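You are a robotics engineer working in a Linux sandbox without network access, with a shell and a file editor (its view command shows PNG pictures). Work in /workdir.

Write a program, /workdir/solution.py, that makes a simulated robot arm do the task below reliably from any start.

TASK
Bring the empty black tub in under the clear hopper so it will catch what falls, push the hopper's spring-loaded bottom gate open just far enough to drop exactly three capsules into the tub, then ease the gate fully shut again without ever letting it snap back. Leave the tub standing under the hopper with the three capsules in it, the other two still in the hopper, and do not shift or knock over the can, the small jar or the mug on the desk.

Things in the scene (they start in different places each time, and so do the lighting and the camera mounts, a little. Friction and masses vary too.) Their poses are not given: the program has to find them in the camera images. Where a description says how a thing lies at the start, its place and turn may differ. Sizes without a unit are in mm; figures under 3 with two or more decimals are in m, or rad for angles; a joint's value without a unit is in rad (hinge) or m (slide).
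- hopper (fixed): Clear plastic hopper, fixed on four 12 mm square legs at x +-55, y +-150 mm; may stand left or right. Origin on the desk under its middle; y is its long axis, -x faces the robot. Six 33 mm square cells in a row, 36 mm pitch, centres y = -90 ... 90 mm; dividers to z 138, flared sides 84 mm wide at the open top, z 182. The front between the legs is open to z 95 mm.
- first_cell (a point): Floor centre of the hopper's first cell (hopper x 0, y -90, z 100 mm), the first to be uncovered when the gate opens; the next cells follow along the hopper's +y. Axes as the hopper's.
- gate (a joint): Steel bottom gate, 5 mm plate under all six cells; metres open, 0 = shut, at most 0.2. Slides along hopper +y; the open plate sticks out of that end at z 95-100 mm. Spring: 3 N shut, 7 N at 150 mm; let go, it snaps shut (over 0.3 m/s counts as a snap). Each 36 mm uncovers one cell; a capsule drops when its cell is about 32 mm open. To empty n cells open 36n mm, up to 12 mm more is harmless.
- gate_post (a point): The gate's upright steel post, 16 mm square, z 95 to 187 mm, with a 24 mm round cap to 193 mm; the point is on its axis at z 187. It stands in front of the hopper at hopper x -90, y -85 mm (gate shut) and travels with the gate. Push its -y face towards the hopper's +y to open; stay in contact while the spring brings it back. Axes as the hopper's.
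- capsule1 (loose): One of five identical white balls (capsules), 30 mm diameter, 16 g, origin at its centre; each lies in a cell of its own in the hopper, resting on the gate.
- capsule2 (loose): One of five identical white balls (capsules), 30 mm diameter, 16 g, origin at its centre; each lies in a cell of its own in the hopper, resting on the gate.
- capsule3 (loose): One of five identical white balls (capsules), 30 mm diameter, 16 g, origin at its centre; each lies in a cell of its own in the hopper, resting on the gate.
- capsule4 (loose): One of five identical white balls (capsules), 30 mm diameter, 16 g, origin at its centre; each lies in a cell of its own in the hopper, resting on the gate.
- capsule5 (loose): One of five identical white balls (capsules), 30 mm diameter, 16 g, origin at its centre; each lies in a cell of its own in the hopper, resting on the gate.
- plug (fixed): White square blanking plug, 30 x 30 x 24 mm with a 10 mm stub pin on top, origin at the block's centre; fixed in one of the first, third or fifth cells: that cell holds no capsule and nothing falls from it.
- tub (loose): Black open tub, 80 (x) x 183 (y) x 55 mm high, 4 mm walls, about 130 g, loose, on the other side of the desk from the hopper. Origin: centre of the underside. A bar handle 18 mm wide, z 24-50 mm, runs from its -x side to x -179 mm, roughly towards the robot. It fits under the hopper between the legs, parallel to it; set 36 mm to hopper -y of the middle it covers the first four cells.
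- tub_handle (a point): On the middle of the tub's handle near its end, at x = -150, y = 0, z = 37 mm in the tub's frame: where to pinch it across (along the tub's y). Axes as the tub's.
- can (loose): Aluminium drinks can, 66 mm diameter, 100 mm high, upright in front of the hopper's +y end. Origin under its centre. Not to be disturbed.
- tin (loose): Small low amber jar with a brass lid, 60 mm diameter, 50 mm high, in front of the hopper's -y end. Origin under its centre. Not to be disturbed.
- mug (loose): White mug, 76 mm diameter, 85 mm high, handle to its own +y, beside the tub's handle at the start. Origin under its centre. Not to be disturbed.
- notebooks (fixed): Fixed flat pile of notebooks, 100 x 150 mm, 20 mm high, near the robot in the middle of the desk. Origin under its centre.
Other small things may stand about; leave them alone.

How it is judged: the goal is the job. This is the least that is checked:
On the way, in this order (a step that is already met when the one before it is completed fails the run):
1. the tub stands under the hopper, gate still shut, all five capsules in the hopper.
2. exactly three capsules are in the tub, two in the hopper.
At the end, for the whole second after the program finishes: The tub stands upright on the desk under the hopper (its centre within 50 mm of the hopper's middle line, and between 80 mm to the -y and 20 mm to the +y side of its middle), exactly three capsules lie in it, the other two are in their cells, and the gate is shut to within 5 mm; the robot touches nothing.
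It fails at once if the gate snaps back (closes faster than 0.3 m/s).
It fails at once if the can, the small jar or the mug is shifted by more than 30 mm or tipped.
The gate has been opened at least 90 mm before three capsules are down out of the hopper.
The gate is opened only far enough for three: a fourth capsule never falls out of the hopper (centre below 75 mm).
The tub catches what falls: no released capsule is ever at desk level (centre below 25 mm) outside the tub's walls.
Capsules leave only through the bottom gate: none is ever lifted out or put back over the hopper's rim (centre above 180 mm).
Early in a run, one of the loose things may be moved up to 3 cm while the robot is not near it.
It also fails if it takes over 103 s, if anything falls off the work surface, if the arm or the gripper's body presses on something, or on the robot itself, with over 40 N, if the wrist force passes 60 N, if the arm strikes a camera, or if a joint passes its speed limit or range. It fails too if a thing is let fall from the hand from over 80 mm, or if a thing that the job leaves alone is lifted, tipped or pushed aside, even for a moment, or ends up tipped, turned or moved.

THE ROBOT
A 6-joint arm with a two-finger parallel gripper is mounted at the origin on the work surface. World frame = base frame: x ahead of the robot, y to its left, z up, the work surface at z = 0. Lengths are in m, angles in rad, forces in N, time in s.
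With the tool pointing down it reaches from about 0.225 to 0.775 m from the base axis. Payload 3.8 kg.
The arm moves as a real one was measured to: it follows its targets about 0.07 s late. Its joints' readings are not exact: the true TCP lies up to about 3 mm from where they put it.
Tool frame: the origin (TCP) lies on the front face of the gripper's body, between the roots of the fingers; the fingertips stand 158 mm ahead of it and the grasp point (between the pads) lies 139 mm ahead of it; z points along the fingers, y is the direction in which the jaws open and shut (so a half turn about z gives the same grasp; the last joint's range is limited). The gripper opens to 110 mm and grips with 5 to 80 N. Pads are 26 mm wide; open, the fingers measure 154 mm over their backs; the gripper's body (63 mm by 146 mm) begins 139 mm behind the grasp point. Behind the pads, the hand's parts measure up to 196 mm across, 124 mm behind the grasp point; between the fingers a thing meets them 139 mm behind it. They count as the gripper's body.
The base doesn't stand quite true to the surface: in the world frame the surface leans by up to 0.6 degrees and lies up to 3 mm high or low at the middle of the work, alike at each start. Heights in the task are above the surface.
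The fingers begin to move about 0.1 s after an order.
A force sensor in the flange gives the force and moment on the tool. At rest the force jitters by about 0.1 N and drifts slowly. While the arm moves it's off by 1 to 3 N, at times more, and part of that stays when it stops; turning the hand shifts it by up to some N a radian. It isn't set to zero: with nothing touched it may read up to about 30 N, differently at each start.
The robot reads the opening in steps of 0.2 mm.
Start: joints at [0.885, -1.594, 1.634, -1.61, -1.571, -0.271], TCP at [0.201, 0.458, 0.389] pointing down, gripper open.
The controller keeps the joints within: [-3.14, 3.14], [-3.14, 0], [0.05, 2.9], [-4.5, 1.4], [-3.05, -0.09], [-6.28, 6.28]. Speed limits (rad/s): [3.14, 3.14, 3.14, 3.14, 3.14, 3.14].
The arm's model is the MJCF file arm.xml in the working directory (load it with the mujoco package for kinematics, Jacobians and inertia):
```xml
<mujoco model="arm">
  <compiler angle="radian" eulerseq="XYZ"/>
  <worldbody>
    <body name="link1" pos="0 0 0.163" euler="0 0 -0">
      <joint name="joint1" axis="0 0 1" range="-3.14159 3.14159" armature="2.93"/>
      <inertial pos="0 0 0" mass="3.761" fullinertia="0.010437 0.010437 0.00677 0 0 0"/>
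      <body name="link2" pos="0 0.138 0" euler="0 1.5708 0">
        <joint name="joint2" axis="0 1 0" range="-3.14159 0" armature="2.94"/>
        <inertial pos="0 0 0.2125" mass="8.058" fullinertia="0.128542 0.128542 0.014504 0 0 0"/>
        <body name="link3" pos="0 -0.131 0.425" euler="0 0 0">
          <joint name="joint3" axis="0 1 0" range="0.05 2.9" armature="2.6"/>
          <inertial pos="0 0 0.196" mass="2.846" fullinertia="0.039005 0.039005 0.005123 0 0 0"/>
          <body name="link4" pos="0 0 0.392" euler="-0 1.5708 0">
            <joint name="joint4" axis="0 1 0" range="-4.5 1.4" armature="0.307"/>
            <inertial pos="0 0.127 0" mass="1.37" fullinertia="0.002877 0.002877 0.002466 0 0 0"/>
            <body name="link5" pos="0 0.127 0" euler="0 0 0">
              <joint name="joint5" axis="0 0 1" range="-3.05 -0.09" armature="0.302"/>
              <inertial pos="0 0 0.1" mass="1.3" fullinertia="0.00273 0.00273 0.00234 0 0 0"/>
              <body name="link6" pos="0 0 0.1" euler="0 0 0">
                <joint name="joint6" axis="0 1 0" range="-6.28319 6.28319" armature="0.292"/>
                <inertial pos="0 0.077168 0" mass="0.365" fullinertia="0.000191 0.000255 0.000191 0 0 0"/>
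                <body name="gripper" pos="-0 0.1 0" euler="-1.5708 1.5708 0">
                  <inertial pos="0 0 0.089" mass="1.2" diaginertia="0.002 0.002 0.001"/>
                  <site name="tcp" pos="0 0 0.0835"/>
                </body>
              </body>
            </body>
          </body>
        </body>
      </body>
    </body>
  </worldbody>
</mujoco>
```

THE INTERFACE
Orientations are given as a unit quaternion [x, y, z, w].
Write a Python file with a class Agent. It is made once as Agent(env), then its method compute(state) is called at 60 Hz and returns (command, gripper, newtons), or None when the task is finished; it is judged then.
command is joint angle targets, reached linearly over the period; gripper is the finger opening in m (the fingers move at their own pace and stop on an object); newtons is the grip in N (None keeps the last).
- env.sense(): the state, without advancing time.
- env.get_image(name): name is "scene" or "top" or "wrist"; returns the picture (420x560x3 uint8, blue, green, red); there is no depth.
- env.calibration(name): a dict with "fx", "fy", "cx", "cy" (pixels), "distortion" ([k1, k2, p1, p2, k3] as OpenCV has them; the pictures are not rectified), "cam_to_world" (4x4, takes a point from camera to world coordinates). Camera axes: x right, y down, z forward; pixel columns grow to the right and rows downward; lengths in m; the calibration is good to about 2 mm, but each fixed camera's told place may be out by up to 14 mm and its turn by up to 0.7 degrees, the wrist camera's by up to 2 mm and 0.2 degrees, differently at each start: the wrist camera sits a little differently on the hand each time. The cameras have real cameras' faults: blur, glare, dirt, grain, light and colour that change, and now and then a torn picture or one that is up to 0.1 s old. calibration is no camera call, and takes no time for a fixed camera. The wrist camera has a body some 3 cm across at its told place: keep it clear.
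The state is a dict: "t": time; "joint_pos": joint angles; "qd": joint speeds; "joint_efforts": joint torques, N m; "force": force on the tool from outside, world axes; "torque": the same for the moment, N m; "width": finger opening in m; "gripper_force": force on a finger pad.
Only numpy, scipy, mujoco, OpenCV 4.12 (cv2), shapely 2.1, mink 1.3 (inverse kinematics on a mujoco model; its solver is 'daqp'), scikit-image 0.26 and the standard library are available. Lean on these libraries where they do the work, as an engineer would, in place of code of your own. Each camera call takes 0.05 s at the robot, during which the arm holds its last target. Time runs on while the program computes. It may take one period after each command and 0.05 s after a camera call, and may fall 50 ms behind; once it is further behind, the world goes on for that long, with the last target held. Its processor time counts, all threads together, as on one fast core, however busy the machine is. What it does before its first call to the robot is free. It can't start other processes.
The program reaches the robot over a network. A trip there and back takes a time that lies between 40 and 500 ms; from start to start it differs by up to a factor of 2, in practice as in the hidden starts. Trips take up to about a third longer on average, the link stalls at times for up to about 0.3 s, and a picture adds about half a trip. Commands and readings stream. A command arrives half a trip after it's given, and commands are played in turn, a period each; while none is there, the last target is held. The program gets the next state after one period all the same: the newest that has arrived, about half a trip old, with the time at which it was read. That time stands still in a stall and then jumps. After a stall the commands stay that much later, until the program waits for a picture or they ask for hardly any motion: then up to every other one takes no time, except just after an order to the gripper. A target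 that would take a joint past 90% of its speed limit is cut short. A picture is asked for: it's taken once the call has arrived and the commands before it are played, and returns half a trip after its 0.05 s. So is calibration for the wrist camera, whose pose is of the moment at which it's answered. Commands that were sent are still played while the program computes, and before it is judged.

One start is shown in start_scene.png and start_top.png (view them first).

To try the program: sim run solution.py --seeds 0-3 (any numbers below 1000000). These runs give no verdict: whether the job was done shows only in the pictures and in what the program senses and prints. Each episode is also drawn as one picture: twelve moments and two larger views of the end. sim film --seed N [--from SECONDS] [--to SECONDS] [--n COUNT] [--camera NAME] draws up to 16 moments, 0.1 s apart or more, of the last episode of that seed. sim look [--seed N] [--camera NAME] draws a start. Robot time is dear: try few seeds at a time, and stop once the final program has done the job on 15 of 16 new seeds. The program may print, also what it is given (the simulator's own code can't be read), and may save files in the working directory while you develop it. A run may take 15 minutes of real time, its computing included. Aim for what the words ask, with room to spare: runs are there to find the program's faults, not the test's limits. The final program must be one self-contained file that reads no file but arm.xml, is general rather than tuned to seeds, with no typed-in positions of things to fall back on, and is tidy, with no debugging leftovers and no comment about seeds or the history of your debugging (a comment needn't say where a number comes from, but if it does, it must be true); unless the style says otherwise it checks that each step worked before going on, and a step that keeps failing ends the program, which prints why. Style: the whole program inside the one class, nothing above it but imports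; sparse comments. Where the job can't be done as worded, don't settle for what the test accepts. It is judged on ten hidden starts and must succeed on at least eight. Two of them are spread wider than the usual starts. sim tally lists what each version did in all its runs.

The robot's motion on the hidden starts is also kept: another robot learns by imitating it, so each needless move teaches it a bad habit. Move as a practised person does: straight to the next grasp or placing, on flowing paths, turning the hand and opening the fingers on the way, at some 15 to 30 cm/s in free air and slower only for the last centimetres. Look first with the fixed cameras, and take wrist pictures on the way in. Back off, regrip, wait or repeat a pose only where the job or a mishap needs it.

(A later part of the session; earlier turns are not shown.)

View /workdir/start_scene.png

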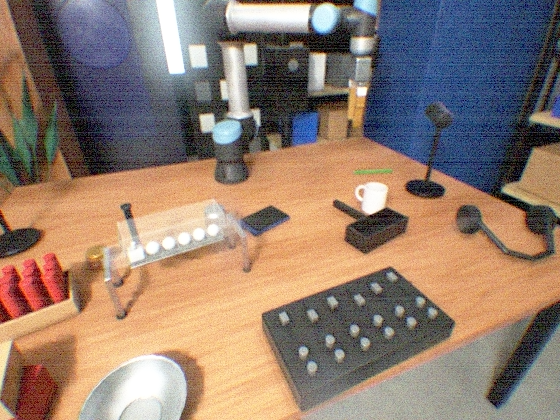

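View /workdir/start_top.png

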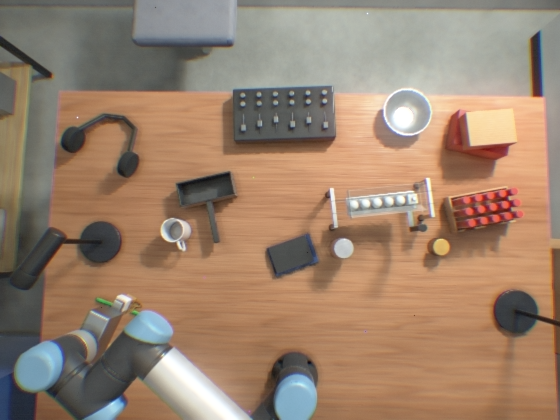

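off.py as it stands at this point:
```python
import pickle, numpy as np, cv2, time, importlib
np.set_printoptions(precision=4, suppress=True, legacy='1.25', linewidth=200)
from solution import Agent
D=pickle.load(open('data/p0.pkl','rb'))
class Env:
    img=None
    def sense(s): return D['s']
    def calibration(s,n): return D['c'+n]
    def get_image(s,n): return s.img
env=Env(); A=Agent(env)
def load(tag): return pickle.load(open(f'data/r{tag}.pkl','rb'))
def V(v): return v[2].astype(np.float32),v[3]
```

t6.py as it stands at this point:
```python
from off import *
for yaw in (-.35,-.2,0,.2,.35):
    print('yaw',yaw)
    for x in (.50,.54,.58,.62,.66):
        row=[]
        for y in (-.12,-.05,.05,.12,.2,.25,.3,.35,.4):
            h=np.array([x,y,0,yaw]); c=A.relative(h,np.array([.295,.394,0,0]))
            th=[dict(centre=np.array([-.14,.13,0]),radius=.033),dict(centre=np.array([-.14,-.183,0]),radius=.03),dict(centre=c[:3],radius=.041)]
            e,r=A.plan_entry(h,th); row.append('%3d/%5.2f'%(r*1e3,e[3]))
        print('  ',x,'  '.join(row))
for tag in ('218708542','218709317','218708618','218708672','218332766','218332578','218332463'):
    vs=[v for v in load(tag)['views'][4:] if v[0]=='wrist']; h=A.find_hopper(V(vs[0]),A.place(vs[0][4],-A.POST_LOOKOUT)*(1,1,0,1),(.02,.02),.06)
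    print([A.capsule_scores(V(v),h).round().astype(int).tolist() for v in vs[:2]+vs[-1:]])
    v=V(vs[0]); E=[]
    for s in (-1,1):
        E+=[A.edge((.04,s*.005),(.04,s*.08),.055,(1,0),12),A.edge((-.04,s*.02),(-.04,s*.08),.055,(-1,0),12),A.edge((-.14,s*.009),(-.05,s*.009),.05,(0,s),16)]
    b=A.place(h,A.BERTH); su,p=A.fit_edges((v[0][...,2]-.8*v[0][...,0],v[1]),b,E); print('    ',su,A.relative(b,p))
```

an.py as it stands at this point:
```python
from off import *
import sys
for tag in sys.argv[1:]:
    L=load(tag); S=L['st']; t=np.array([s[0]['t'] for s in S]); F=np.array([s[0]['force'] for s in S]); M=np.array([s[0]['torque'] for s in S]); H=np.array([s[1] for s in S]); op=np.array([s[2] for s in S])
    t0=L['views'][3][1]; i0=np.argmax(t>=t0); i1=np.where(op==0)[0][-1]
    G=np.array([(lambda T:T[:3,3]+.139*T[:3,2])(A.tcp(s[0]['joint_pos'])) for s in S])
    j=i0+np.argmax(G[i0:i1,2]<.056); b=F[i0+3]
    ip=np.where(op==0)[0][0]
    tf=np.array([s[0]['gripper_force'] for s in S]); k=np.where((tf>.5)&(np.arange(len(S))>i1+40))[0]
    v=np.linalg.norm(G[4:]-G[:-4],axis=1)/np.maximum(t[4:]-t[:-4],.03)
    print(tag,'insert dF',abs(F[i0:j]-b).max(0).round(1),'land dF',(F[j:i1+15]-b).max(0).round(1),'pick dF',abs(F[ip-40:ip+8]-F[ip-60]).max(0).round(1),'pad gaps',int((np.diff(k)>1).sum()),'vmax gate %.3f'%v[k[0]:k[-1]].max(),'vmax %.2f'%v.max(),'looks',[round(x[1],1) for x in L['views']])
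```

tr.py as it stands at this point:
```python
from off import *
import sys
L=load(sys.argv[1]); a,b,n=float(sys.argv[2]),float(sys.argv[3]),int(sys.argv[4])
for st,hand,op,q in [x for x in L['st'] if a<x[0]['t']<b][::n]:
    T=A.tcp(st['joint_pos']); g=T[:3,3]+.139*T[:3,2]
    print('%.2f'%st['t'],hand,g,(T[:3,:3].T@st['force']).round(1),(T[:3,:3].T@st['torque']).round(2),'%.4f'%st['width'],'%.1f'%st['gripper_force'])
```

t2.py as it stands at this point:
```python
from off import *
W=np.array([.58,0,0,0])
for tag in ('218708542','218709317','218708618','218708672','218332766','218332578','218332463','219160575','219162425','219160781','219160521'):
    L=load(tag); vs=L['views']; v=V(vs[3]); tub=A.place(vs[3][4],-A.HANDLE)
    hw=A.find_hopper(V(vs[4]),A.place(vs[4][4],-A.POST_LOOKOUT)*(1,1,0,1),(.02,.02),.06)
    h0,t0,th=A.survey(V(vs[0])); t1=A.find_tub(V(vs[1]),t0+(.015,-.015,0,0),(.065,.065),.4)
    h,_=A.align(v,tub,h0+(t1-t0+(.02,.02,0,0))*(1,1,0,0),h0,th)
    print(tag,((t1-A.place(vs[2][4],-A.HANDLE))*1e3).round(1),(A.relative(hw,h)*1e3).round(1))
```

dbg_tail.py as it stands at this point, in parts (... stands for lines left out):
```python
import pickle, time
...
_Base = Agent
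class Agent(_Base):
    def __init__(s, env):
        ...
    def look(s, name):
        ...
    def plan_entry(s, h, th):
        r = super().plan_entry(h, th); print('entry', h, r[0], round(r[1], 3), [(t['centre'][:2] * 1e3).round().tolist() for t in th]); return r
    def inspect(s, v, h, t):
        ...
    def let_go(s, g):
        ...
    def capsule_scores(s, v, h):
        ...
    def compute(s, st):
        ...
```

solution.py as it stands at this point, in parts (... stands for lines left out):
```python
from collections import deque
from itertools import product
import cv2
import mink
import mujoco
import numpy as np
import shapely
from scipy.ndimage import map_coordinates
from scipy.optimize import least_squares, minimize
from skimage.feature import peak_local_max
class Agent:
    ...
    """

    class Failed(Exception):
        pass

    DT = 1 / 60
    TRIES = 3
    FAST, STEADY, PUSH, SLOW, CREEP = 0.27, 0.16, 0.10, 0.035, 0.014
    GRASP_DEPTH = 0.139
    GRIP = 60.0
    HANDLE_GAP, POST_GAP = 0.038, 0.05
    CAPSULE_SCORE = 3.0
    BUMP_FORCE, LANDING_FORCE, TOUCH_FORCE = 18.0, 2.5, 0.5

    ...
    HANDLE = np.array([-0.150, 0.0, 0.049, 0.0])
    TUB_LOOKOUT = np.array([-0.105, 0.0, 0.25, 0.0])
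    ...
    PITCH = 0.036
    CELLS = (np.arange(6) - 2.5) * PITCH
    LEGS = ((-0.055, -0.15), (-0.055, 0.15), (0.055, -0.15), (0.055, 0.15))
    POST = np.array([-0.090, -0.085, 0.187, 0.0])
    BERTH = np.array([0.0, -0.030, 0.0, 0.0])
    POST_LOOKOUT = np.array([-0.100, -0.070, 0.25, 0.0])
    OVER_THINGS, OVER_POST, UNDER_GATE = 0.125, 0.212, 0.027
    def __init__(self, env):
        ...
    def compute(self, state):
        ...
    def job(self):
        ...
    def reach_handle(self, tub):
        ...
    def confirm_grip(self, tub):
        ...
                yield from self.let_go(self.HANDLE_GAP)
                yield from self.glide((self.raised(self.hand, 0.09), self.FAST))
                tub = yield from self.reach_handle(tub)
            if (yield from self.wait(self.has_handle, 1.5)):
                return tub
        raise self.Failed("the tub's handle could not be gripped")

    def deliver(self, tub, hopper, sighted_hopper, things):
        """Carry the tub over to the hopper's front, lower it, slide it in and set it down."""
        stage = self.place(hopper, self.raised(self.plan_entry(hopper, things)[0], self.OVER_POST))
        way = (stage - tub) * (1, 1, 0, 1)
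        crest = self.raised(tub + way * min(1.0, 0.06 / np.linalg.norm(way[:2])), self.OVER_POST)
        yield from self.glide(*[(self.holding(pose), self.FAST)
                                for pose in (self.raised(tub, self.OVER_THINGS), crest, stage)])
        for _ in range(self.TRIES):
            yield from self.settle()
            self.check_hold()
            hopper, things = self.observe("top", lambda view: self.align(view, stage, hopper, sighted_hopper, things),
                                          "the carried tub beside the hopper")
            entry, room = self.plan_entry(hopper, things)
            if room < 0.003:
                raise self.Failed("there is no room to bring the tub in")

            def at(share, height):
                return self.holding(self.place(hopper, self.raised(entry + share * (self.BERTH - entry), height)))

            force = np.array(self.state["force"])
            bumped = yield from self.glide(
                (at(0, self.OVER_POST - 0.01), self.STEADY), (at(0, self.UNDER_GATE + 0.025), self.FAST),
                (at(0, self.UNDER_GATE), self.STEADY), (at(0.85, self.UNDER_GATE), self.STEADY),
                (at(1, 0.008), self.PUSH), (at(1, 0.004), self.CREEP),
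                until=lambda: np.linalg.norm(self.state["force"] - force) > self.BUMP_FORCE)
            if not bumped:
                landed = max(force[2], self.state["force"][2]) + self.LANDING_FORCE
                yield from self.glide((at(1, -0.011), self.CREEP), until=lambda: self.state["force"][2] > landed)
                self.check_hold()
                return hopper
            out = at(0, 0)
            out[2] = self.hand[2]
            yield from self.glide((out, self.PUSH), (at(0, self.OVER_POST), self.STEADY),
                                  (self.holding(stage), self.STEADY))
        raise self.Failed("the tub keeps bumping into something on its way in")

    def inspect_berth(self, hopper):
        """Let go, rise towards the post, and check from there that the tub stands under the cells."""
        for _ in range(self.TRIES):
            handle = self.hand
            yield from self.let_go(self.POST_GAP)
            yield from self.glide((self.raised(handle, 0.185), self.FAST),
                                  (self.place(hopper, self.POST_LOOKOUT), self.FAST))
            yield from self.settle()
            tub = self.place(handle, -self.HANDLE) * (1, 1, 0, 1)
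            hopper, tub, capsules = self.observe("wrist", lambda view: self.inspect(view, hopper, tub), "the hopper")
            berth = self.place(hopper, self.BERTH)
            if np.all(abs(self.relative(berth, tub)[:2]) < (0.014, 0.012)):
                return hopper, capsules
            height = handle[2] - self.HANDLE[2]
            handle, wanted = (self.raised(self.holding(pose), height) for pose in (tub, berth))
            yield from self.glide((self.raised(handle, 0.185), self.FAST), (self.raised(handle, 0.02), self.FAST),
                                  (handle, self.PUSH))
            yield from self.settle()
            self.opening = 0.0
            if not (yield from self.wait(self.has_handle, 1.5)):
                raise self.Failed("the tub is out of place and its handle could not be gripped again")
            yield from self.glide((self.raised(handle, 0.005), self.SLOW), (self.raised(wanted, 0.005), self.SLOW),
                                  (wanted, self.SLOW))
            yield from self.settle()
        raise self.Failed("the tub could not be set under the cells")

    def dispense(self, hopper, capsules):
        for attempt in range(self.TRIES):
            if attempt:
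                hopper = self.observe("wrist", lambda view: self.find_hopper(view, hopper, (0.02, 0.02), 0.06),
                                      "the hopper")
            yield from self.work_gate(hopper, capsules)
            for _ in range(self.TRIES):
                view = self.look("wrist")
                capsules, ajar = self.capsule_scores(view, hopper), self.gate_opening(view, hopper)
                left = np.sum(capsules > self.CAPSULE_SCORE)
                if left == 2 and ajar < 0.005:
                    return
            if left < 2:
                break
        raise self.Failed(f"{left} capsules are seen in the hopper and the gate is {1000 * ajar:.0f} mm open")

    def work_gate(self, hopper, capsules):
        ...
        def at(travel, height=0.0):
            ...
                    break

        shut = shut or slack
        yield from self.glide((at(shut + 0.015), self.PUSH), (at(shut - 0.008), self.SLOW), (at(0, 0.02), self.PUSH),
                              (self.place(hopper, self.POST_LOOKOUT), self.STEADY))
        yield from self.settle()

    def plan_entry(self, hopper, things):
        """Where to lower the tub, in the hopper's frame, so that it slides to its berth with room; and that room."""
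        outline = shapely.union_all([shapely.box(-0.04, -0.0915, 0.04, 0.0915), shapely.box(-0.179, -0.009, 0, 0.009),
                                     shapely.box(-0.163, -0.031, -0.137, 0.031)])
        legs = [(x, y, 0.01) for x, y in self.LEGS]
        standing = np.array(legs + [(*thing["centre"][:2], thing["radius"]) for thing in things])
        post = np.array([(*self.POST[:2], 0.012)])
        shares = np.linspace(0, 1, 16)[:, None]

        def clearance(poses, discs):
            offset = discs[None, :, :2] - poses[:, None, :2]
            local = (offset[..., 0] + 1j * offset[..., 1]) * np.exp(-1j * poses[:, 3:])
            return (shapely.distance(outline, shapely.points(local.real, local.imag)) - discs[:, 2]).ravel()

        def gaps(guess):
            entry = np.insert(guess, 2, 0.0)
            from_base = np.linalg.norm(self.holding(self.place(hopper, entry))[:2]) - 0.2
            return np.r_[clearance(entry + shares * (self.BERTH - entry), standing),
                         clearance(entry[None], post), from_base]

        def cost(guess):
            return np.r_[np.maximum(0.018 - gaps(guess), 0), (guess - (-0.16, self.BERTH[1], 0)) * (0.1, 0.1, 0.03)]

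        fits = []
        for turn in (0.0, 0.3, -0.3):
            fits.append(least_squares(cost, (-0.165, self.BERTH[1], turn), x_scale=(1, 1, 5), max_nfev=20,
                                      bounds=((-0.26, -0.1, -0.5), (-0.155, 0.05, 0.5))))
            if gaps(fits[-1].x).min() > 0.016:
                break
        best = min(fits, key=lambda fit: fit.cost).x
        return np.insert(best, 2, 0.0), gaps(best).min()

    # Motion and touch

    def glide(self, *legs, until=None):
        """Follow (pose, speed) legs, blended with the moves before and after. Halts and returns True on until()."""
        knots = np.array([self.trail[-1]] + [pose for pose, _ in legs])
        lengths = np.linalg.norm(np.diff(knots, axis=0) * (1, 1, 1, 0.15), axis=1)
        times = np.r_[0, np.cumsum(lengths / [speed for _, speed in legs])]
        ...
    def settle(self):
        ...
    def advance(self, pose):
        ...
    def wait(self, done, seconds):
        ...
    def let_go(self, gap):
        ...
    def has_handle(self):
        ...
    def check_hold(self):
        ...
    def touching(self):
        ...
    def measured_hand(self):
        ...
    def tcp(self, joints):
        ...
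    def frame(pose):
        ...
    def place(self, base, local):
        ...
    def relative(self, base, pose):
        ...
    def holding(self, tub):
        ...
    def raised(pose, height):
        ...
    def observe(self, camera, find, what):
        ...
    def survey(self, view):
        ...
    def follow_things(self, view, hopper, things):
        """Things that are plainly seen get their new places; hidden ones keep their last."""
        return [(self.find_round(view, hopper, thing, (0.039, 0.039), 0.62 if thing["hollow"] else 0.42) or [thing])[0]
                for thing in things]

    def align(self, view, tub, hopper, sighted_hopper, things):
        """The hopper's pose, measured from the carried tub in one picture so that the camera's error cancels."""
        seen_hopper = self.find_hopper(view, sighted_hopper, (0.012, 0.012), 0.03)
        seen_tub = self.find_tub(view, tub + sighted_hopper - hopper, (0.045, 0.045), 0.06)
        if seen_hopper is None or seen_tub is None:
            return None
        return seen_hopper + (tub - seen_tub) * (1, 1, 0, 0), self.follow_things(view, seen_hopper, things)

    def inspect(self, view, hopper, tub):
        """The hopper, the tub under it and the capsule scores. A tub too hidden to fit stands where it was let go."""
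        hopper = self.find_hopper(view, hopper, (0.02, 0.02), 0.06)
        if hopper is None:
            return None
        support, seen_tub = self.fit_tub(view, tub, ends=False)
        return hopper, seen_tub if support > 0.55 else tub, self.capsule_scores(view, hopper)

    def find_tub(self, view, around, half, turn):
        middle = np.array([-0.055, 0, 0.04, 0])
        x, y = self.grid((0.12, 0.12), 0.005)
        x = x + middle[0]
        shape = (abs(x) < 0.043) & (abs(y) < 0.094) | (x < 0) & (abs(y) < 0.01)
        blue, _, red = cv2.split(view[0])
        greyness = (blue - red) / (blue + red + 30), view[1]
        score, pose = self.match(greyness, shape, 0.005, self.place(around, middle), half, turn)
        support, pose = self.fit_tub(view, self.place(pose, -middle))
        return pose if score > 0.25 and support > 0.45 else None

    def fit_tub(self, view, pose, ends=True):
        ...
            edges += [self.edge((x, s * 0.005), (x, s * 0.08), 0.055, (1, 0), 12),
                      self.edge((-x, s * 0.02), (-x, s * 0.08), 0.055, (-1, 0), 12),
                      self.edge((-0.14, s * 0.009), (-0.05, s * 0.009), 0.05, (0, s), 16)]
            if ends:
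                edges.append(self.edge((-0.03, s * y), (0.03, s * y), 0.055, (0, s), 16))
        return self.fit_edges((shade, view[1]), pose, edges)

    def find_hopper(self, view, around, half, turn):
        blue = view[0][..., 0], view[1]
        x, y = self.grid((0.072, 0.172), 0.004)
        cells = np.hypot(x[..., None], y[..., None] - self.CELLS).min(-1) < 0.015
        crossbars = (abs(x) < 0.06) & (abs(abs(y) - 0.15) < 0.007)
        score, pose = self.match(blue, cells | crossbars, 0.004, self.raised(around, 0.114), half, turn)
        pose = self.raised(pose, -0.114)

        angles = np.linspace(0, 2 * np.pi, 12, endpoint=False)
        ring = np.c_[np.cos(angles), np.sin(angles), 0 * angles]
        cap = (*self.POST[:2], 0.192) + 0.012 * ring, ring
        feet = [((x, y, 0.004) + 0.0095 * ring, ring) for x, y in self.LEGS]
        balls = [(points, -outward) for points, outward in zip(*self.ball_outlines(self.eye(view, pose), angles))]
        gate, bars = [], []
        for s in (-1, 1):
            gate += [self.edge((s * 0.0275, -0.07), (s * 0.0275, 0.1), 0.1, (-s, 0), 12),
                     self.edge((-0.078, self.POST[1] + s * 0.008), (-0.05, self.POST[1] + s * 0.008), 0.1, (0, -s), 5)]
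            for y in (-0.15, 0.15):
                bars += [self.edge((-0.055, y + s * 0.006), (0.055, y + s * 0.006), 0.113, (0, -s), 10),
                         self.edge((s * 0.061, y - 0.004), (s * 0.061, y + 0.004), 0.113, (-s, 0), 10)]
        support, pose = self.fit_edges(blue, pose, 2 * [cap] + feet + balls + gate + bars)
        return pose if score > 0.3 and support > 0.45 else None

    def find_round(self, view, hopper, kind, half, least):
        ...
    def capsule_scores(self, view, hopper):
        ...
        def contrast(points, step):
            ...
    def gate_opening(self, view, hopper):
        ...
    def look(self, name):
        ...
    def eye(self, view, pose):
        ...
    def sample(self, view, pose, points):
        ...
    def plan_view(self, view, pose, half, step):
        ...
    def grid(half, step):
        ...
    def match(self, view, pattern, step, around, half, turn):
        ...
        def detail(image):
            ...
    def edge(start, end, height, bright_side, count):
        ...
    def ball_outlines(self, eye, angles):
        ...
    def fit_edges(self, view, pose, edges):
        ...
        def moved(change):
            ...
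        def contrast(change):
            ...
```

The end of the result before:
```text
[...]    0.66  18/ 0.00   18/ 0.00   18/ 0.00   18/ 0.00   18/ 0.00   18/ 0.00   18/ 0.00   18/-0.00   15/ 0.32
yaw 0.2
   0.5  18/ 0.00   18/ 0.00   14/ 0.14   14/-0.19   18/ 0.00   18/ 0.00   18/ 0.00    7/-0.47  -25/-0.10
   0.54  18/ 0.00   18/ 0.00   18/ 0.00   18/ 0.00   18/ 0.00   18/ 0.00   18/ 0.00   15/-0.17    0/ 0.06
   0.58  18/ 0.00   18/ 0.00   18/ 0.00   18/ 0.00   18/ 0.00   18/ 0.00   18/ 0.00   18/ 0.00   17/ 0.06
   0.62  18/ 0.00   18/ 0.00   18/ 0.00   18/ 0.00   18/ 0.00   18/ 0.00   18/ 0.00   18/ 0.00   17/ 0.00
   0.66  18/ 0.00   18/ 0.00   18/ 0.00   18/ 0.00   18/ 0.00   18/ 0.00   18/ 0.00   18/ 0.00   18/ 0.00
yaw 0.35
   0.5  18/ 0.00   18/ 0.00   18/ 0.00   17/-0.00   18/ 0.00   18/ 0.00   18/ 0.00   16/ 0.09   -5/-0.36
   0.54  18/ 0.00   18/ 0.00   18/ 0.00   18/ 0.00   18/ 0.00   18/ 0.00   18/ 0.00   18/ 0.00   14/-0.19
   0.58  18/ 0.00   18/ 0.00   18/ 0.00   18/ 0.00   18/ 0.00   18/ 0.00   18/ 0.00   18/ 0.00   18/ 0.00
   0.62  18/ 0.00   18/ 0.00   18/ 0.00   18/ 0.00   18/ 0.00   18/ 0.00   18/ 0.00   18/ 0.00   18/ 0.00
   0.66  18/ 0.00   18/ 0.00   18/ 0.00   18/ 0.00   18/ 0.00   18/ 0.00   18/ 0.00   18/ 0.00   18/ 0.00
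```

```bash
cd /workdir; python - <<'E'
s=open('solution.py').read()
def sub(a,b,new):
    global s
    i=s.index(a); j=s.index(b,i); s=s[:i]+new+s[j:]
sub('''    def deliver''','''    def inspect_berth''','''    def deliver(self, tub, hopper, sighted_hopper, things):
        """Carry the tub over to the hopper's front, lower it, slide it in and set it down."""
        def at(pose, height):
            return self.holding(self.place(hopper, self.raised(pose, height)))

        lane, _ = self.plan_lane(hopper, things)
        stage = self.place(hopper, self.raised(lane[0], self.OVER_POST))
        way = (stage - tub) * (1, 1, 0, 1)
        crest = self.raised(tub + way * min(1.0, 0.06 / np.linalg.norm(way[:2])), self.OVER_POST)
        yield from self.glide(*[(self.holding(pose), self.FAST)
                                for pose in (self.raised(tub, self.OVER_THINGS), crest, stage)])
        for _ in range(self.TRIES):
            yield from self.settle()
            self.check_hold()
            hopper, things = self.observe("top", lambda view: self.align(view, stage, hopper, sighted_hopper, things),
                                          "the carried tub beside the hopper")
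            lane, room = self.plan_lane(hopper, things)
            if room < 0.003:
                raise self.Failed("there is no room to bring the tub in")

            force = np.array(self.state["force"])
            slide = [at(pose, self.UNDER_GATE) for pose in lane[:-2]]
            bumped = yield from self.glide(
                (at(lane[0], self.OVER_POST - 0.01), self.STEADY), (self.raised(slide[0], 0.025), self.FAST),
                *[(pose, self.STEADY) for pose in slide],
                (at(self.BERTH, 0.008), self.PUSH), (at(self.BERTH, 0.004), self.CREEP),
                until=lambda: np.linalg.norm(self.state["force"] - force) > self.BUMP_FORCE)
            if not bumped:
                landed = max(force[2], self.state["force"][2]) + self.LANDING_FORCE
                yield from self.glide((at(self.BERTH, -0.011), self.CREEP),
                                      until=lambda: self.state["force"][2] > landed)
                self.check_hold()
                return hopper
            reached = np.argmin(np.linalg.norm((slide - self.hand)[:, :2], axis=1))
            yield from self.glide(*[(pose, self.PUSH) for pose in slide[:reached][::-1]],
                                  (at(lane[0], self.OVER_POST), self.STEADY), (self.holding(stage), self.STEADY))
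        raise self.Failed("the tub keeps bumping into something on its way in")

''')
sub('''    def plan_entry''','''    # Motion and touch''','''    def plan_lane(self, hopper, things):
        """Tub poses in the hopper's frame from where it is lowered to its berth, and the least room along them."""
        outline = shapely.union_all([shapely.box(-0.04, -0.0915, 0.04, 0.0915), shapely.box(-0.179, -0.009, 0, 0.009),
                                     shapely.box(-0.163, -0.031, -0.137, 0.031)])
        legs = [(x, y, 0.01) for x, y in self.LEGS]
        standing = np.array(legs + [(*thing["centre"][:2], thing["radius"]) for thing in things])
        overhead = np.array([(*self.POST[:2], 0.012)] + [(-0.03, y, 0.012) for y in self.CELLS])
        shares = np.linspace(0, 1, 15)[:, None]
        straight = np.array([-0.16, self.BERTH[1], 0, 0, 0])

        def lane(guess):
            x, y, turn, bow, twist = guess
            entry = np.array([x, y, 0, turn])
            return entry + shares * (self.BERTH - entry) + np.sin(np.pi * shares) * (0, bow, 0, twist)

        def clearance(poses, discs):
            offset = discs[None, :, :2] - poses[:, None, :2]
            local = (offset[..., 0] + 1j * offset[..., 1]) * np.exp(-1j * poses[:, 3:])
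            return (shapely.distance(outline, shapely.points(local.real, local.imag)) - discs[:, 2]).ravel()

        def gaps(guess):
            poses = lane(guess)
            from_base = np.linalg.norm(self.holding(self.place(hopper, poses[0]))[:2]) - 0.2
            return np.r_[clearance(poses, standing), clearance(poses[:1], overhead), from_base]

        def cost(guess):
            return np.r_[np.maximum(0.018 - gaps(guess), 0), (guess - straight) * (0.1, 0.1, 0.03, 0.1, 0.03)]

        fits = []
        for turn in (0.0, 0.4, -0.4):
            fits.append(least_squares(cost, straight + (-0.005, 0, turn, 0, turn / 3), x_scale=(1, 1, 5, 1, 5),
                                      bounds=((-0.26, -0.1, -0.6, -0.04, -0.25), (-0.14, 0.05, 0.6, 0.04, 0.25)),
                                      max_nfev=20))
            if gaps(fits[-1].x).min() > 0.015:
                break
        best = min(fits, key=lambda fit: fit.cost).x
        return lane(best), gaps(best).min()

''')
s=s.replace('0.62 if thing["hollow"] else 0.42','0.62 if thing["hollow"] else 0.5')
open('solution.py','w').write(s)
E
sed -i 's/plan_entry/plan_lane/g; s/h, r\[0\], round/h, r[0][0], r[0][7], round/' dbg_tail.py
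cat > t6.py <<'E'
from off import *
T=[]
for yaw in (-.35,-.2,0,.2):
    print('yaw',yaw)
    for x in (.50,.54,.58,.62,.66):
        row=[]
        for y in (-.05,.05,.2,.25,.28,.31,.34,.37):
            h=np.array([x,y,0,yaw]); c=A.relative(h,np.array([.295,.394,0,0]))
            th=[dict(centre=np.array([-.135,.13,0]),radius=.033),dict(centre=np.array([-.135,-.183,0]),radius=.03),dict(centre=c[:3],radius=.041)]
            t0=time.process_time();e,r=A.plan_lane(h,th); T.append(time.process_time()-t0); row.append('%3d/%5.2f'%(r*1e3,e[0,3]))
        print('  ',x,'  '.join(row))
print(np.median(T),max(T))
for can,jar in ((.089,-.19),(.14,-.147)):
    th=[dict(centre=np.array([-.135,can,0]),radius=.033),dict(centre=np.array([-.135,jar,0]),radius=.03)]
    e,r=A.plan_lane(np.array([.6,.2,0,0]),th); print(r,e[[0,4,8,12]])
E
python t6.py
```

```text
yaw -0.35
   0.5  17/-0.05   18/ 0.00   18/ 0.00   17/-0.11   10/-0.12   -4/ 0.06  -22/-0.46  -24/-0.19
   0.54  18/ 0.00   18/ 0.00   18/ 0.00   17/ 0.02   16/ 0.11    8/-0.60    8/-0.45    6/-0.21
   0.58  18/ 0.00   18/ 0.00   18/ 0.00   17/ 0.06   17/ 0.24   14/ 0.41   15/-0.42   16/-0.18
   0.62  18/ 0.00   18/ 0.00   18/ 0.00   17/ 0.08   16/ 0.27   15/ 0.49   16/-0.25   17/-0.08
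   0.66  18/ 0.00   18/ 0.00   18/ 0.00   18/-0.00   15/ 0.11   17/-0.10   17/-0.06   17/-0.01
yaw -0.2
   0.5  16/-0.19   17/-0.03   18/ 0.00   17/-0.01   15/-0.22    8/-0.20   -8/-0.03  -27/-0.46
   0.54  18/ 0.00   18/ 0.00   18/ 0.00   18/ 0.00   18/ 0.00   15/ 0.02    5/ 0.17    6/-0.51
   0.58  18/ 0.00   18/ 0.00   18/ 0.00   18/ 0.00   17/ 0.01   17/ 0.14   15/ 0.30   15/-0.52
   0.62  18/ 0.00   18/ 0.00   18/ 0.00   18/ 0.00   17/ 0.02   17/ 0.15   17/ 0.35   16/-0.38
   0.66  18/ 0.00   18/ 0.00   18/ 0.00   18/ 0.00   18/ 0.00   17/ 0.04   16/-0.21   16/-0.16
yaw 0
   0.5  16/ 0.08   16/-0.19   18/ 0.00   18/ 0.00   17/ 0.00   15/-0.33   10/-0.33   -5/-0.17
   0.54  18/ 0.00   18/ 0.00   18/ 0.00   18/ 0.00   18/ 0.00   17/-0.03   16/-0.09    9/ 0.01
   0.58  18/ 0.00   18/ 0.00   18/ 0.00   18/ 0.00   18/ 0.00   18/ 0.00   17/ 0.02   17/ 0.15
   0.62  18/ 0.00   18/ 0.00   18/ 0.00   18/ 0.00   18/ 0.00   18/ 0.00   17/ 0.01   17/ 0.13
   0.66  18/ 0.00   18/ 0.00   18/ 0.00   18/ 0.00   18/ 0.00   18/ 0.00   18/ 0.00   17/ 0.03
yaw 0.2
   0.5  18/ 0.00   16/ 0.08   18/ 0.00   18/ 0.00   18/ 0.00   18/ 0.00   14/-0.40   12/-0.43
   0.54  18/ 0.00   18/ 0.00   18/ 0.00   18/ 0.00   18/ 0.00   18/ 0.00   17/-0.01   16/-0.14
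   0.58  18/ 0.00   18/ 0.00   18/ 0.00   18/ 0.00   18/ 0.00   18/ 0.00   18/ 0.00   18/ 0.00
   0.62  18/ 0.00   18/ 0.00   18/ 0.00   18/ 0.00   18/ 0.00   18/ 0.00   18/ 0.00   18/ 0.00
   0.66  18/ 0.00   18/ 0.00   18/ 0.00   18/ 0.00   18/ 0.00   18/ 0.00   18/ 0.00   18/ 0.00
0.007893476000000343 0.13242464600000003
0.014148799929469956 [[-0.1767 -0.0783  0.     -0.5794]
 [-0.1262 -0.0466  0.     -0.6092]
 [-0.0757 -0.0283  0.     -0.492 ]
 [-0.0252 -0.0269  0.     -0.1912]]
0.017834011795266086 [[-0.1602 -0.0077  0.      0.002 ]
 [-0.1144 -0.0065  0.     -0.0014]
 [-0.0686 -0.011   0.     -0.0027]
 [-0.0229 -0.0226  0.     -0.0013]]
```

```bash
cd /workdir; sed -i 's/min() > 0.015:/min() > 0.011:/' solution.py; python t6.py | tail -11; cat solution.py dbg_tail.py > dev.py; cat dev.py - > inj.py <<'E'

_B2 = Agent
class Agent(_B2):
    n = dict(grip=0, bump=0, align=0, caps=0)
    def wait(s, done, sec):
        r = yield from super().wait(done, sec)
        if done == s.has_handle and not s.n['grip']:
            s.n['grip'] = 1; print('INJ grip'); return False
        return r
    def glide(s, *legs, until=None):
        if until and not s.n['bump']:
            s.n['bump'] = 1; print('INJ bump'); k = iter(range(1000))
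            return super().glide(*legs, until=lambda: next(k) > 85)
        return super().glide(*legs, until=until)
    def align(s, *a):
        r = super().align(*a); s.n['align'] += 1
        if s.n['align'] == 2: print('INJ offset'); return s.place(r[0], (-0.018, 0, 0, 0)), r[1]
        return r
    def capsule_scores(s, v, h):
        r = super().capsule_scores(v, h); s.n['caps'] += 1
        if s.n['caps'] <= 3: r[4] = -50; r[2] = 0
        return r
E
sim run inj.py --seeds 4; sim run dev.py --seeds 70,79,90,95
```

```text
   0.62  18/ 0.00   18/ 0.00   18/ 0.00   18/ 0.00   18/ 0.00   18/ 0.00   18/ 0.00   18/ 0.00
   0.66  18/ 0.00   18/ 0.00   18/ 0.00   18/ 0.00   18/ 0.00   18/ 0.00   18/ 0.00   18/ 0.00
0.007745656500000475 0.11972722799999991
0.014148799929469956 [[-0.1767 -0.0783  0.     -0.5794]
 [-0.1262 -0.0466  0.     -0.6092]
 [-0.0757 -0.0283  0.     -0.492 ]
 [-0.0252 -0.0269  0.     -0.1912]]
0.017834011795266086 [[-0.1602 -0.0077  0.      0.002 ]
 [-0.1144 -0.0065  0.     -0.0014]
 [-0.0686 -0.011   0.     -0.0027]
 [-0.0229 -0.0226  0.     -0.0013]]
seed 4: ran (27.97 s, 0.35 s of it while the program computed)
  peaks (forces smoothed over 0.04 s; joint_speed as a share of its limit): {'wrist_N': 6.09, 'joint_speed': 0.25}
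  printed:
    TAG 220033018
    INJ grip
    entry [ 0.5964  0.2267  0.     -0.2235] [-0.16 -0.03  0.    0.  ] [-0.08 -0.03  0.    0.  ] 0.018 [[-140.0, 140.0], [-140.0, -186.0], [-328.0, 103.0]]
    entry [ 0.5904  0.2295  0.     -0.2247] [-0.16 -0.03  0.    0.  ] [-0.08 -0.03  0.    0.  ] 0.018 [[-140.0, 140.0], [-140.0, -186.0], [-328.0, 103.0]]
    INJ bump
    INJ offset
    entry [ 0.5726  0.2337  0.     -0.2244] [-0.16 -0.03  0.    0.  ] [-0.08 -0.03  0.    0.  ] 0.018 [[-140.0, 140.0], [-140.0, -186.0], [-328.0, 103.0]]
    caps [-88.  62.  36.  32.  37.  34.] gate -0.0
    inspect (array([-4.5,  0.8,  0. ,  2.2]), 0.0476)
    caps [-72. -22. -31.  75.  71.  53.] gate 0.112
    caps [-87. -10. -15.  17.  35.  34.] gate -0.0
    Done: three capsules let out over the tub, two left in the hopper, gate shut.
seed 4 drawn, picture: /workdir/pics/film_19_4.png
1 run
seed 70: ran (20.86 s, 0.31 s of it while the program computed)
  peaks (forces smoothed over 0.04 s; joint_speed as a share of its limit): {'wrist_N': 6.96, 'joint_speed': 0.26}
  printed:
    TAG 220070791
    entry [ 0.6144  0.3527  0.     -0.1037] [-0.1666 -0.0448  0.      0.1477] [-0.0833 -0.0317  0.      0.1063] 0.017 [[-113.0, 134.0], [-131.0, -180.0], [-331.0, 22.0]]
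    entry [ 0.6168  0.3493  0.     -0.1022] [-0.1666 -0.0448  0.      0.1477] [-0.0833 -0.0317  0.      0.1063] 0.017 [[-113.0, 134.0], [-131.0, -180.0], [-331.0, 22.0]]
    caps [ 43.  61. -53.  34.  34.  41.] gate -0.001
    inspect (array([ 5.2,  1.4,  0. , -6.6]), 0.0483)
    caps [ -3. -32. -75.  13.  57.  53.] gate 0.147
    caps [-40. -16. -51. -13.  37.  42.] gate -0.001
    Done: three capsules let out over the tub, two left in the hopper, gate shut.
seed 79: ran (20.59 s, 0.36 s of it while the program computed)
  peaks (forces smoothed over 0.04 s; joint_speed as a share of its limit): {'wrist_N': 10.78, 'joint_speed': 0.28}
  printed:
    TAG 220070520
    entry [ 0.612  -0.1201  0.     -0.2302] [-0.16 -0.03  0.    0.  ] [-0.08 -0.03  0.    0.  ] 0.018 [[-113.0, 134.0], [-161.0, -186.0]]
    entry [ 0.614  -0.1186  0.     -0.2302] [-0.16 -0.03  0.    0.  ] [-0.08 -0.03  0.    0.  ] 0.018 [[-113.0, 134.0], [-161.0, -186.0]]
    caps [ 84.  70. -59.  88.  59.  40.] gate -0.001
    inspect (array([2.8, 1.3, 0. , 3. ]), 0.0432)
    caps [ -2.   5. -54.  11.  80.  45.] gate 0.147
    caps [ -4.  -1. -58.  -6.  49.  37.] gate -0.0
    Done: three capsules let out over the tub, two left in the hopper, gate shut.
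seed 90: ran (28.6 s, 0.28 s of it while the program computed)
  peaks (forces smoothed over 0.04 s; joint_speed as a share of its limit): {'wrist_N': 4.43, 'joint_speed': 0.26}
  printed:
    TAG 220070518
    entry [ 0.6909  0.1116  0.     -0.0416] [-0.16 -0.03  0.    0.  ] [-0.08 -0.03  0.    0.  ] 0.018 [[-137.0, 119.0], [-125.0, -186.0], [-415.0, 271.0]]
    entry [ 0.6919  0.112   0.     -0.0416] [-0.16 -0.03  0.    0.  ] [-0.08 -0.03  0.    0.  ] 0.018 [[-137.0, 119.0], [-125.0, -186.0], [-415.0, 271.0]]
    caps [ 40.  68. -51.  18.  28.  23.] gate -0.0
    inspect (array([25. ,  2.4,  0. ,  2.4]), 0.0483)
    caps [ 38.  61. -48.  17.  31.  25.] gate -0.0
    inspect (array([25. ,  0. ,  0. , -2.2]), 0.0483)
    caps [ 39.  66. -51.  16.  30.  23.] gate -0.0
    inspect (array([24.8, -0.9,  0. , -0.8]), 0.0483)
    Stopped: the tub could not be set under the cells.
seed 95: ran (20.41 s, 0.29 s of it while the program computed)
  peaks (forces smoothed over 0.04 s; joint_speed as a share of its limit): {'wrist_N': 7.0, 'joint_speed': 0.26}
  printed:
    TAG 220070517
    entry [ 0.6261 -0.1271  0.     -0.0666] [-0.16 -0.03  0.    0.  ] [-0.08 -0.03  0.    0.  ] 0.018 [[-134.0, 128.0], [-122.0, -189.0]]
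    entry [ 0.6281 -0.1292  0.     -0.066 ] [-0.16 -0.03  0.    0.  ] [-0.08 -0.03  0.    0.  ] 0.018 [[-134.0, 128.0], [-122.0, -189.0]]
    caps [ 88. 105. -62.  74.  57.  41.] gate -0.001
    inspect (array([ 1.8, -0.6,  0. , -4. ]), 0.0427)
    caps [  4.  -3. -57.  16.  82.  79.] gate 0.148
    caps [-12.  -3. -53.  -7.  47.  40.] gate -0.001
    Done: three capsules let out over the tub, two left in the hopper, gate shut.
seed 70 drawn, picture: /workdir/pics/film_23_70.png
seed 79 drawn, picture: /workdir/pics/film_23_79.png
seed 90 drawn, picture: /workdir/pics/film_23_90.png
seed 95 drawn, picture: /workdir/pics/film_23_95.png
4 run
```

```bash
cd /workdir; cat > t11.py <<'E'
from off import *
out=[]
for tag,k in (('220070518',4),('220070518',5),('220070518',6),('220033018',6),('220070791',4),('219162425',4)):
    vs=load(tag)['views']; v=V(vs[k]); print(vs[k][0]); h=A.find_hopper(v,A.place(vs[k][4],-A.POST_LOOKOUT)*(1,1,0,1),(.03,.03),.06)
    b=A.place(h,A.BERTH); im=A.plan_view(v,A.raised(b,.055),(.19,.13),.0008)[:330]; c=cv2.cvtColor((im[...,2]-.8*im[...,0])*2+40,cv2.COLOR_GRAY2BGR)
    o=np.vstack([im,c]).clip(0,255).astype(np.uint8)
    for d in (0,330):
        for x in (-.04,.04,-.179): cv2.line(o,(0,d+round((x+.19)/.0008)),(40,d+round((x+.19)/.0008)),(0,255,0))
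    out.append(o)
cv2.imwrite('m.png',np.hstack(out))
E
python t11.py; python an.py 220070520; python tr.py 220070520 9.5 12.6 6
```

View /workdir/m.png

```text
wrist
wrist
wrist
wrist
wrist
wrist
220070520 insert dF [1.9 1.4 3.2] land dF [ 0.6  0.8 14.9] pick dF [1.8 1.4 3.6] pad gaps 0 vmax gate 0.100 vmax 0.27 looks [0.4, 2.8, 4.5, 7.4, 12.6, 15.9, 19.2]
9.51 [ 0.4535 -0.1118  0.0634 -0.2302] [ 0.4316 -0.1067  0.0747] [-2.6 -8.1  6.3] [-0.    0.18  0.16] 0.0156 60.0
9.61 [ 0.4588 -0.113   0.0585 -0.2302] [ 0.4427 -0.1093  0.0711] [-2.4 -8.6  6.6] [0.01 0.18 0.16] 0.0156 60.0
9.70 [ 0.4608 -0.1135  0.0557 -0.2302] [ 0.4502 -0.111   0.0659] [-2.5 -8.5  6.2] [0.   0.23 0.16] 0.0156 60.0
9.79 [ 0.4611 -0.1136  0.0542 -0.2302] [ 0.4561 -0.1123  0.0607] [-2.6 -8.4  6.2] [-0.02  0.19  0.17] 0.0156 60.0
9.90 [ 0.4611 -0.1136  0.0528 -0.2302] [ 0.4599 -0.1132  0.0565] [-2.4 -7.8  6.4] [-0.01  0.2   0.17] 0.0156 60.0
10.00 [ 0.4611 -0.1136  0.0514 -0.2302] [ 0.4608 -0.1135  0.0546] [-2.2 -8.3  6.3] [-0.    0.26  0.16] 0.0156 60.0
10.10 [ 0.4611 -0.1136  0.05   -0.2302] [ 0.4609 -0.1135  0.0532] [-2.3 -8.3  6.1] [-0.01  0.28  0.16] 0.0156 60.0
10.21 [ 0.4611 -0.1136  0.0486 -0.2302] [ 0.4609 -0.1135  0.0517] [-1.9 -8.1  5.9] [0.   0.3  0.15] 0.0156 60.0
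10.30 [ 0.4611 -0.1136  0.0472 -0.2302] [ 0.4609 -0.1135  0.0504] [-2.5 -8.3  5.7] [-0.    0.28  0.17] 0.0156 60.0
10.40 [ 0.4611 -0.1136  0.0458 -0.2302] [ 0.4609 -0.1135  0.049 ] [-2.3 -8.3  6. ] [-0.    0.28  0.17] 0.0156 60.0
10.50 [ 0.4611 -0.1136  0.0444 -0.2302] [ 0.4609 -0.1135  0.0476] [-2.2 -8.2  5.8] [-0.    0.28  0.17] 0.0156 60.0
10.60 [ 0.4611 -0.1136  0.0432 -0.2302] [ 0.461  -0.1136  0.0464] [-1.7 -8.1  2.4] [-0.02  0.21  0.17] 0.0156 60.0
10.70 [ 0.4611 -0.1136  0.0432 -0.2302] [ 0.4612 -0.1136  0.0452] [-0.9 -8.4  0.3] [-0.07  0.15  0.14] 0.0156 60.0
10.80 [ 0.4611 -0.1136  0.0432 -0.2302] [ 0.4613 -0.1137  0.0439] [-0.6 -8.5 -0.6] [-0.09  0.19  0.15] 0.0156 60.0
10.90 [ 0.4611 -0.1136  0.0432 -0.2302] [ 0.4614 -0.1138  0.0437] [-1.8 -8.5  4.6] [0.01 0.12 0.17] 0.0206 0.0
10.99 [ 0.4611 -0.1136  0.0447 -0.2302] [ 0.4611 -0.1136  0.0432] [-2.3 -8.3  4.5] [-0.01  0.11  0.17] 0.0440 0.0
11.09 [ 0.4611 -0.1136  0.0543 -0.2302] [ 0.4611 -0.1136  0.0432] [-2.3 -8.6  4.6] [0.   0.1  0.16] 0.0492 0.0
11.20 [ 0.4611 -0.1136  0.0752 -0.2302] [ 0.461  -0.1135  0.0433] [-1.9 -8.8  4.7] [-0.01  0.1   0.17] 0.0500 0.0
11.30 [ 0.4611 -0.1136  0.1017 -0.2302] [ 0.4608 -0.1134  0.0467] [-2.  -8.1  6.4] [0.01 0.12 0.17] 0.0500 0.0
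11.40 [ 0.4611 -0.1136  0.1287 -0.2302] [ 0.4606 -0.1133  0.0597] [-2.2 -7.9  7.3] [0.01 0.14 0.16] 0.0500 0.0
11.49 [ 0.4611 -0.1136  0.1557 -0.2302] [ 0.4609 -0.1135  0.0807] [-2.1 -8.6  5.4] [0.01 0.12 0.18] 0.0500 0.0
11.60 [ 0.4611 -0.1136  0.1827 -0.2302] [ 0.4611 -0.1136  0.1099] [-2.5 -7.6  5. ] [0.01 0.11 0.17] 0.0500 0.0
11.71 [ 0.4624 -0.1152  0.2082 -0.2302] [ 0.4612 -0.1136  0.1392] [-1.8 -8.   5.3] [0.01 0.13 0.17] 0.0500 0.0
11.81 [ 0.469  -0.1237  0.2275 -0.2302] [ 0.4612 -0.1136  0.1663] [-2.8 -8.5  4.7] [0.02 0.13 0.17] 0.0500 0.0
11.88 [ 0.4817 -0.1399  0.2393 -0.2302] [ 0.4613 -0.1138  0.1864] [-0.9 -9.1  4.8] [-0.02  0.17  0.18] 0.0500 0.0
12.00 [ 0.4939 -0.1554  0.2463 -0.2302] [ 0.4642 -0.1173  0.2148] [-1.4 -8.3  5.4] [-0.16  0.33  0.17] 0.0500 0.0
12.10 [ 0.4997 -0.1627  0.2495 -0.2302] [ 0.4729 -0.1283  0.232 ] [-1.1 -7.5  4.7] [-0.13  0.3   0.16] 0.0500 0.0
12.20 [ 0.5006 -0.1639  0.25   -0.2302] [ 0.486  -0.145   0.2421] [-2.8 -9.3  3.9] [ 0.09 -0.01  0.15] 0.0500 0.0
12.30 [ 0.5006 -0.1639  0.25   -0.2302] [ 0.4962 -0.1583  0.2476] [-3.3 -8.8  4.7] [ 0.21 -0.12  0.17] 0.0500 0.0
```

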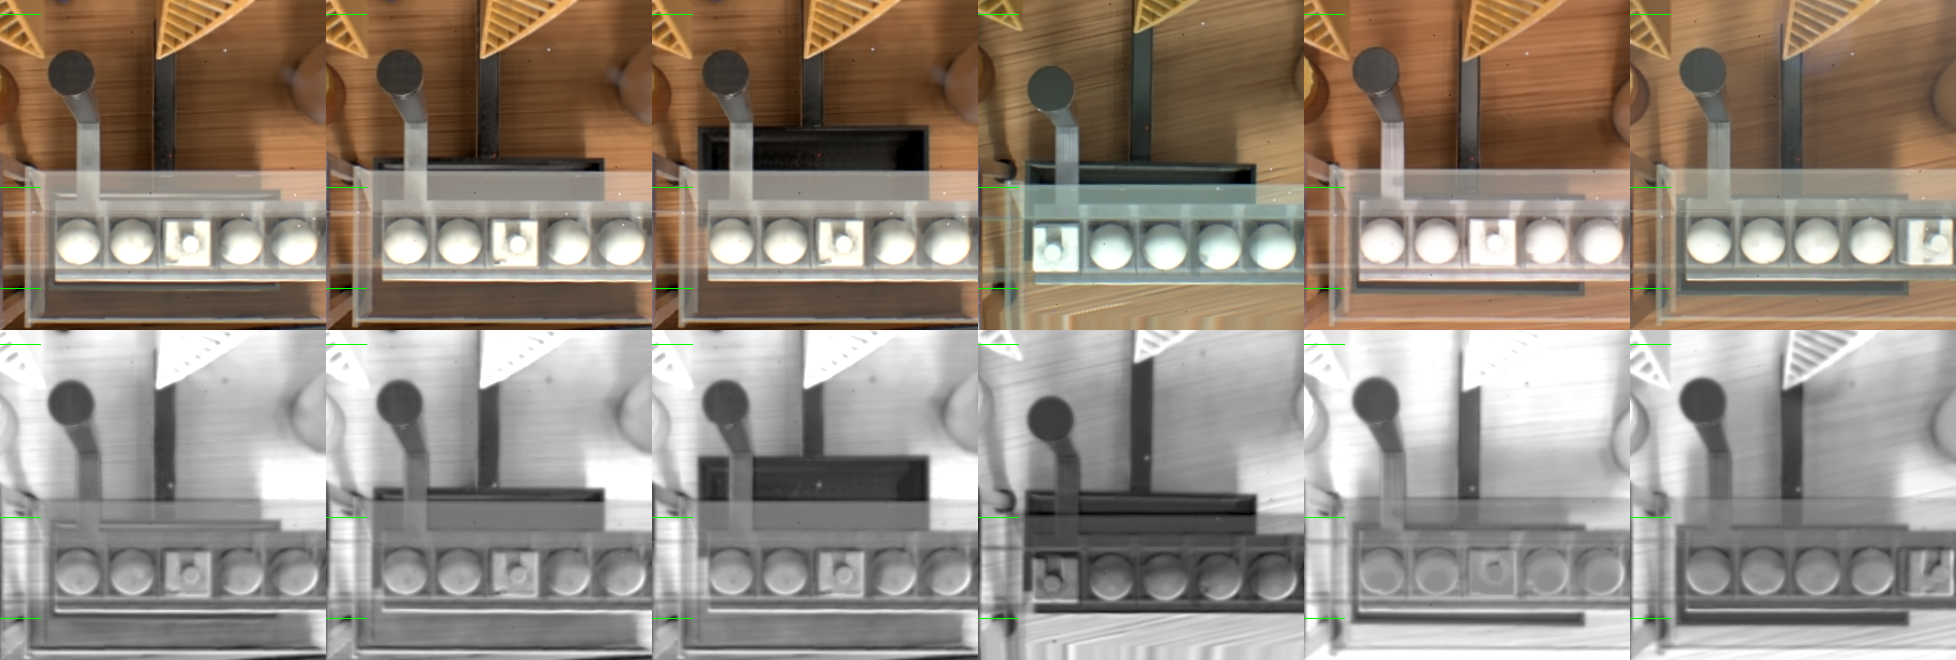

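```bash
cd /workdir; python - <<'E'
s=open('solution.py').read()
def sub(a,b,new):
    global s
    i=s.index(a); j=s.index(b,i); s=s[:i]+new+s[j:]
sub('''    def inspect(self''','''    def find_tub''','''    def inspect(self, view, hopper):
        hopper = self.find_hopper(view, hopper, (0.02, 0.02), 0.06)
        return None if hopper is None else (hopper, self.capsule_scores(view, hopper))

''')
sub('''    def inspect_berth''','''            yield from self.glide((self.raised(handle, 0.185), self.FAST), (self.raised(handle, 0.02)''','''    def inspect_berth(self, hopper):
        """Let go, rise towards the post, and check from there that the tub was left under the cells."""
        for _ in range(self.TRIES):
            handle = self.hand
            yield from self.let_go(self.POST_GAP)
            yield from self.glide((self.raised(handle, 0.185), self.FAST),
                                  (self.place(hopper, self.POST_LOOKOUT), self.FAST))
            yield from self.settle()
            hopper, capsules = self.observe("wrist", lambda view: self.inspect(view, hopper), "the hopper")
            berth = self.place(hopper, self.BERTH)
            miss = self.relative(berth, self.place(handle, -self.HANDLE))
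            if abs(miss[0]) < 0.014 and abs(miss[1]) < 0.012:
                return hopper, capsules
            wanted = self.raised(self.holding(berth), miss[2])
''')
s=s.replace('''                hopper = self.observe("wrist", lambda view: self.find_hopper(view, hopper, (0.02, 0.02), 0.06),
                                      "the hopper")
''','''                hopper, capsules = self.observe("wrist", lambda view: self.inspect(view, hopper), "the hopper")
''')
sub('''        support, pose = self.fit_tub(view''','''    def find_hopper''','''        pose = self.place(pose, -middle)

        # From afar only the opening is plainly dark; close up, colour tells the rim from the desk even in shadow.
        shade, x, y = (red, 0.0365, 0.088) if self.eye(view, pose)[2] > 0.7 else (red - 0.8 * blue, 0.04, 0.0915)
        edges = []
        for s in (-1, 1):
            edges += [self.edge((x, s * 0.005), (x, s * 0.08), 0.055, (1, 0), 12),
                      self.edge((-x, s * 0.02), (-x, s * 0.08), 0.055, (-1, 0), 12),
                      self.edge((-0.03, s * y), (0.03, s * y), 0.055, (0, s), 16),
                      self.edge((-0.14, s * 0.009), (-0.05, s * 0.009), 0.05, (0, s), 16)]
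        support, pose = self.fit_edges((shade, view[1]), pose, edges)
        return pose if score > 0.25 and support > 0.45 else None

''')
s=s.replace("0.035, 0.014","0.035, 0.011")
open('solution.py','w').write(s)
d=open('dbg_tail.py').read()
i=d.index("    def inspect"); j=d.index("    def capsule_scores")
d=d[:i]+'''    def inspect(s, v, h):
        r = super().inspect(v, h)
        print('miss', None if r is None else (s.relative(s.place(r[0], s.BERTH), s.place(s.land, -s.HANDLE)) * 1e3).round(1)); return r
    def let_go(s, g):
        s.land = s.hand; return super().let_go(g)
'''+d[j:]
open('dbg_tail.py','w').write(d)
d=open('inj.py').read(); d=d[d.index('_B2 = Agent'):].replace("if s.n['caps'] <= 3: r[4] = -50; r[2] = 0","if s.n['caps'] <= 3: r[4] = -50")
open('inj.py','w').write(s+open('dbg_tail.py').read()+'\n'+d)
E
python t2.py | head -4; cat solution.py dbg_tail.py > dev.py; sim run inj.py --seeds 4;  sim run dev.py --seeds 90
```

```text
218708542 [-3.9  1.4  2.   0.3] [ 5.9  2.   0.  11.2]
218709317 [ -3.4  -0.6   2.  -22.3] [  3.8  -0.2   0.  -20.7]
218708618 [3.1 0.9 2.  5.2] [-3.   3.6  0.  -2.3]
218708672 [0.5 1.6 2.  2.1] [-0.7  1.5  0.  -2.1]
seed 4: ran (40.44 s, 0.34 s of it while the program computed)
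  peaks (forces smoothed over 0.04 s; joint_speed as a share of its limit): {'wrist_N': 8.08, 'joint_speed': 0.25}
  printed:
    TAG 220163097
    INJ grip
    entry [ 0.5965  0.2268  0.     -0.2235] [-0.16 -0.03  0.    0.  ] [-0.08 -0.03  0.    0.  ] 0.018 [[-140.0, 140.0], [-140.0, -186.0], [-328.0, 103.0]]
    entry [ 0.5903  0.2296  0.     -0.2246] [-0.16 -0.03  0.    0.  ] [-0.08 -0.03  0.    0.  ] 0.018 [[-140.0, 140.0], [-140.0, -186.0], [-328.0, 103.0]]
    INJ bump
    INJ offset
    entry [ 0.5727  0.2338  0.     -0.2242] [-0.16 -0.03  0.    0.  ] [-0.08 -0.03  0.    0.  ] 0.018 [[-140.0, 140.0], [-140.0, -186.0], [-328.0, 103.0]]
    caps [-80.  60.  39.  29.  39.  34.] gate -0.0
    miss [-21.6  -0.3  -0.6 -19.8]
    caps [-85.  70.  42.  24.  40.  39.] gate -0.0
    miss [ 0.3 -0.  -0.6 -2.3]
    caps [-76.  -4.  -4.  80.  79.  54.] gate 0.112
    caps [-87.  -8. -13.  21.  38.  37.] gate -0.0
    caps [-89.  -6. -12.  25.  42.  37.] gate -0.0
    caps [-89.  -7. -11.  25.  42.  36.] gate -0.0
    caps [-89.  -8. -12.  25.  42.  36.] gate -0.0
    miss [ 0.2  0.1 -0.6 -2.3]
    caps [-29.  -4.   5.  -0.  70.  66.] gate 0.148
    caps [-86. -10. -17. -14.  38.  37.] gate -0.0
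    Done: three capsules let out over the tub, two left in the hopper, gate shut.
seed 4 drawn, picture: /workdir/pics/film_24_4.png
1 run
seed 90: ran (21.53 s, 0.24 s of it while the program computed)
  peaks (forces smoothed over 0.04 s; joint_speed as a share of its limit): {'wrist_N': 7.08, 'joint_speed': 0.27}
  printed:
    TAG 220209066
    entry [ 0.6909  0.1116  0.     -0.0416] [-0.16 -0.03  0.    0.  ] [-0.08 -0.03  0.    0.  ] 0.018 [[-137.0, 119.0], [-125.0, -186.0], [-415.0, 271.0]]
    entry [ 0.6919  0.1119  0.     -0.0421] [-0.16 -0.03  0.    0.  ] [-0.08 -0.03  0.    0.  ] 0.018 [[-137.0, 119.0], [-125.0, -186.0], [-415.0, 271.0]]
    caps [ 39.  67. -50.  18.  27.  23.] gate -0.0
    miss [ 0.3  1.9 -0.  -8.4]
    caps [ -1.   1. -84.   6.  62.  57.] gate 0.148
    caps [-28. -13. -44. -15.  26.  23.] gate -0.0
    Done: three capsules let out over the tub, two left in the hopper, gate shut.
seed 90 drawn, picture: /workdir/pics/film_25_90.png
1 run
```

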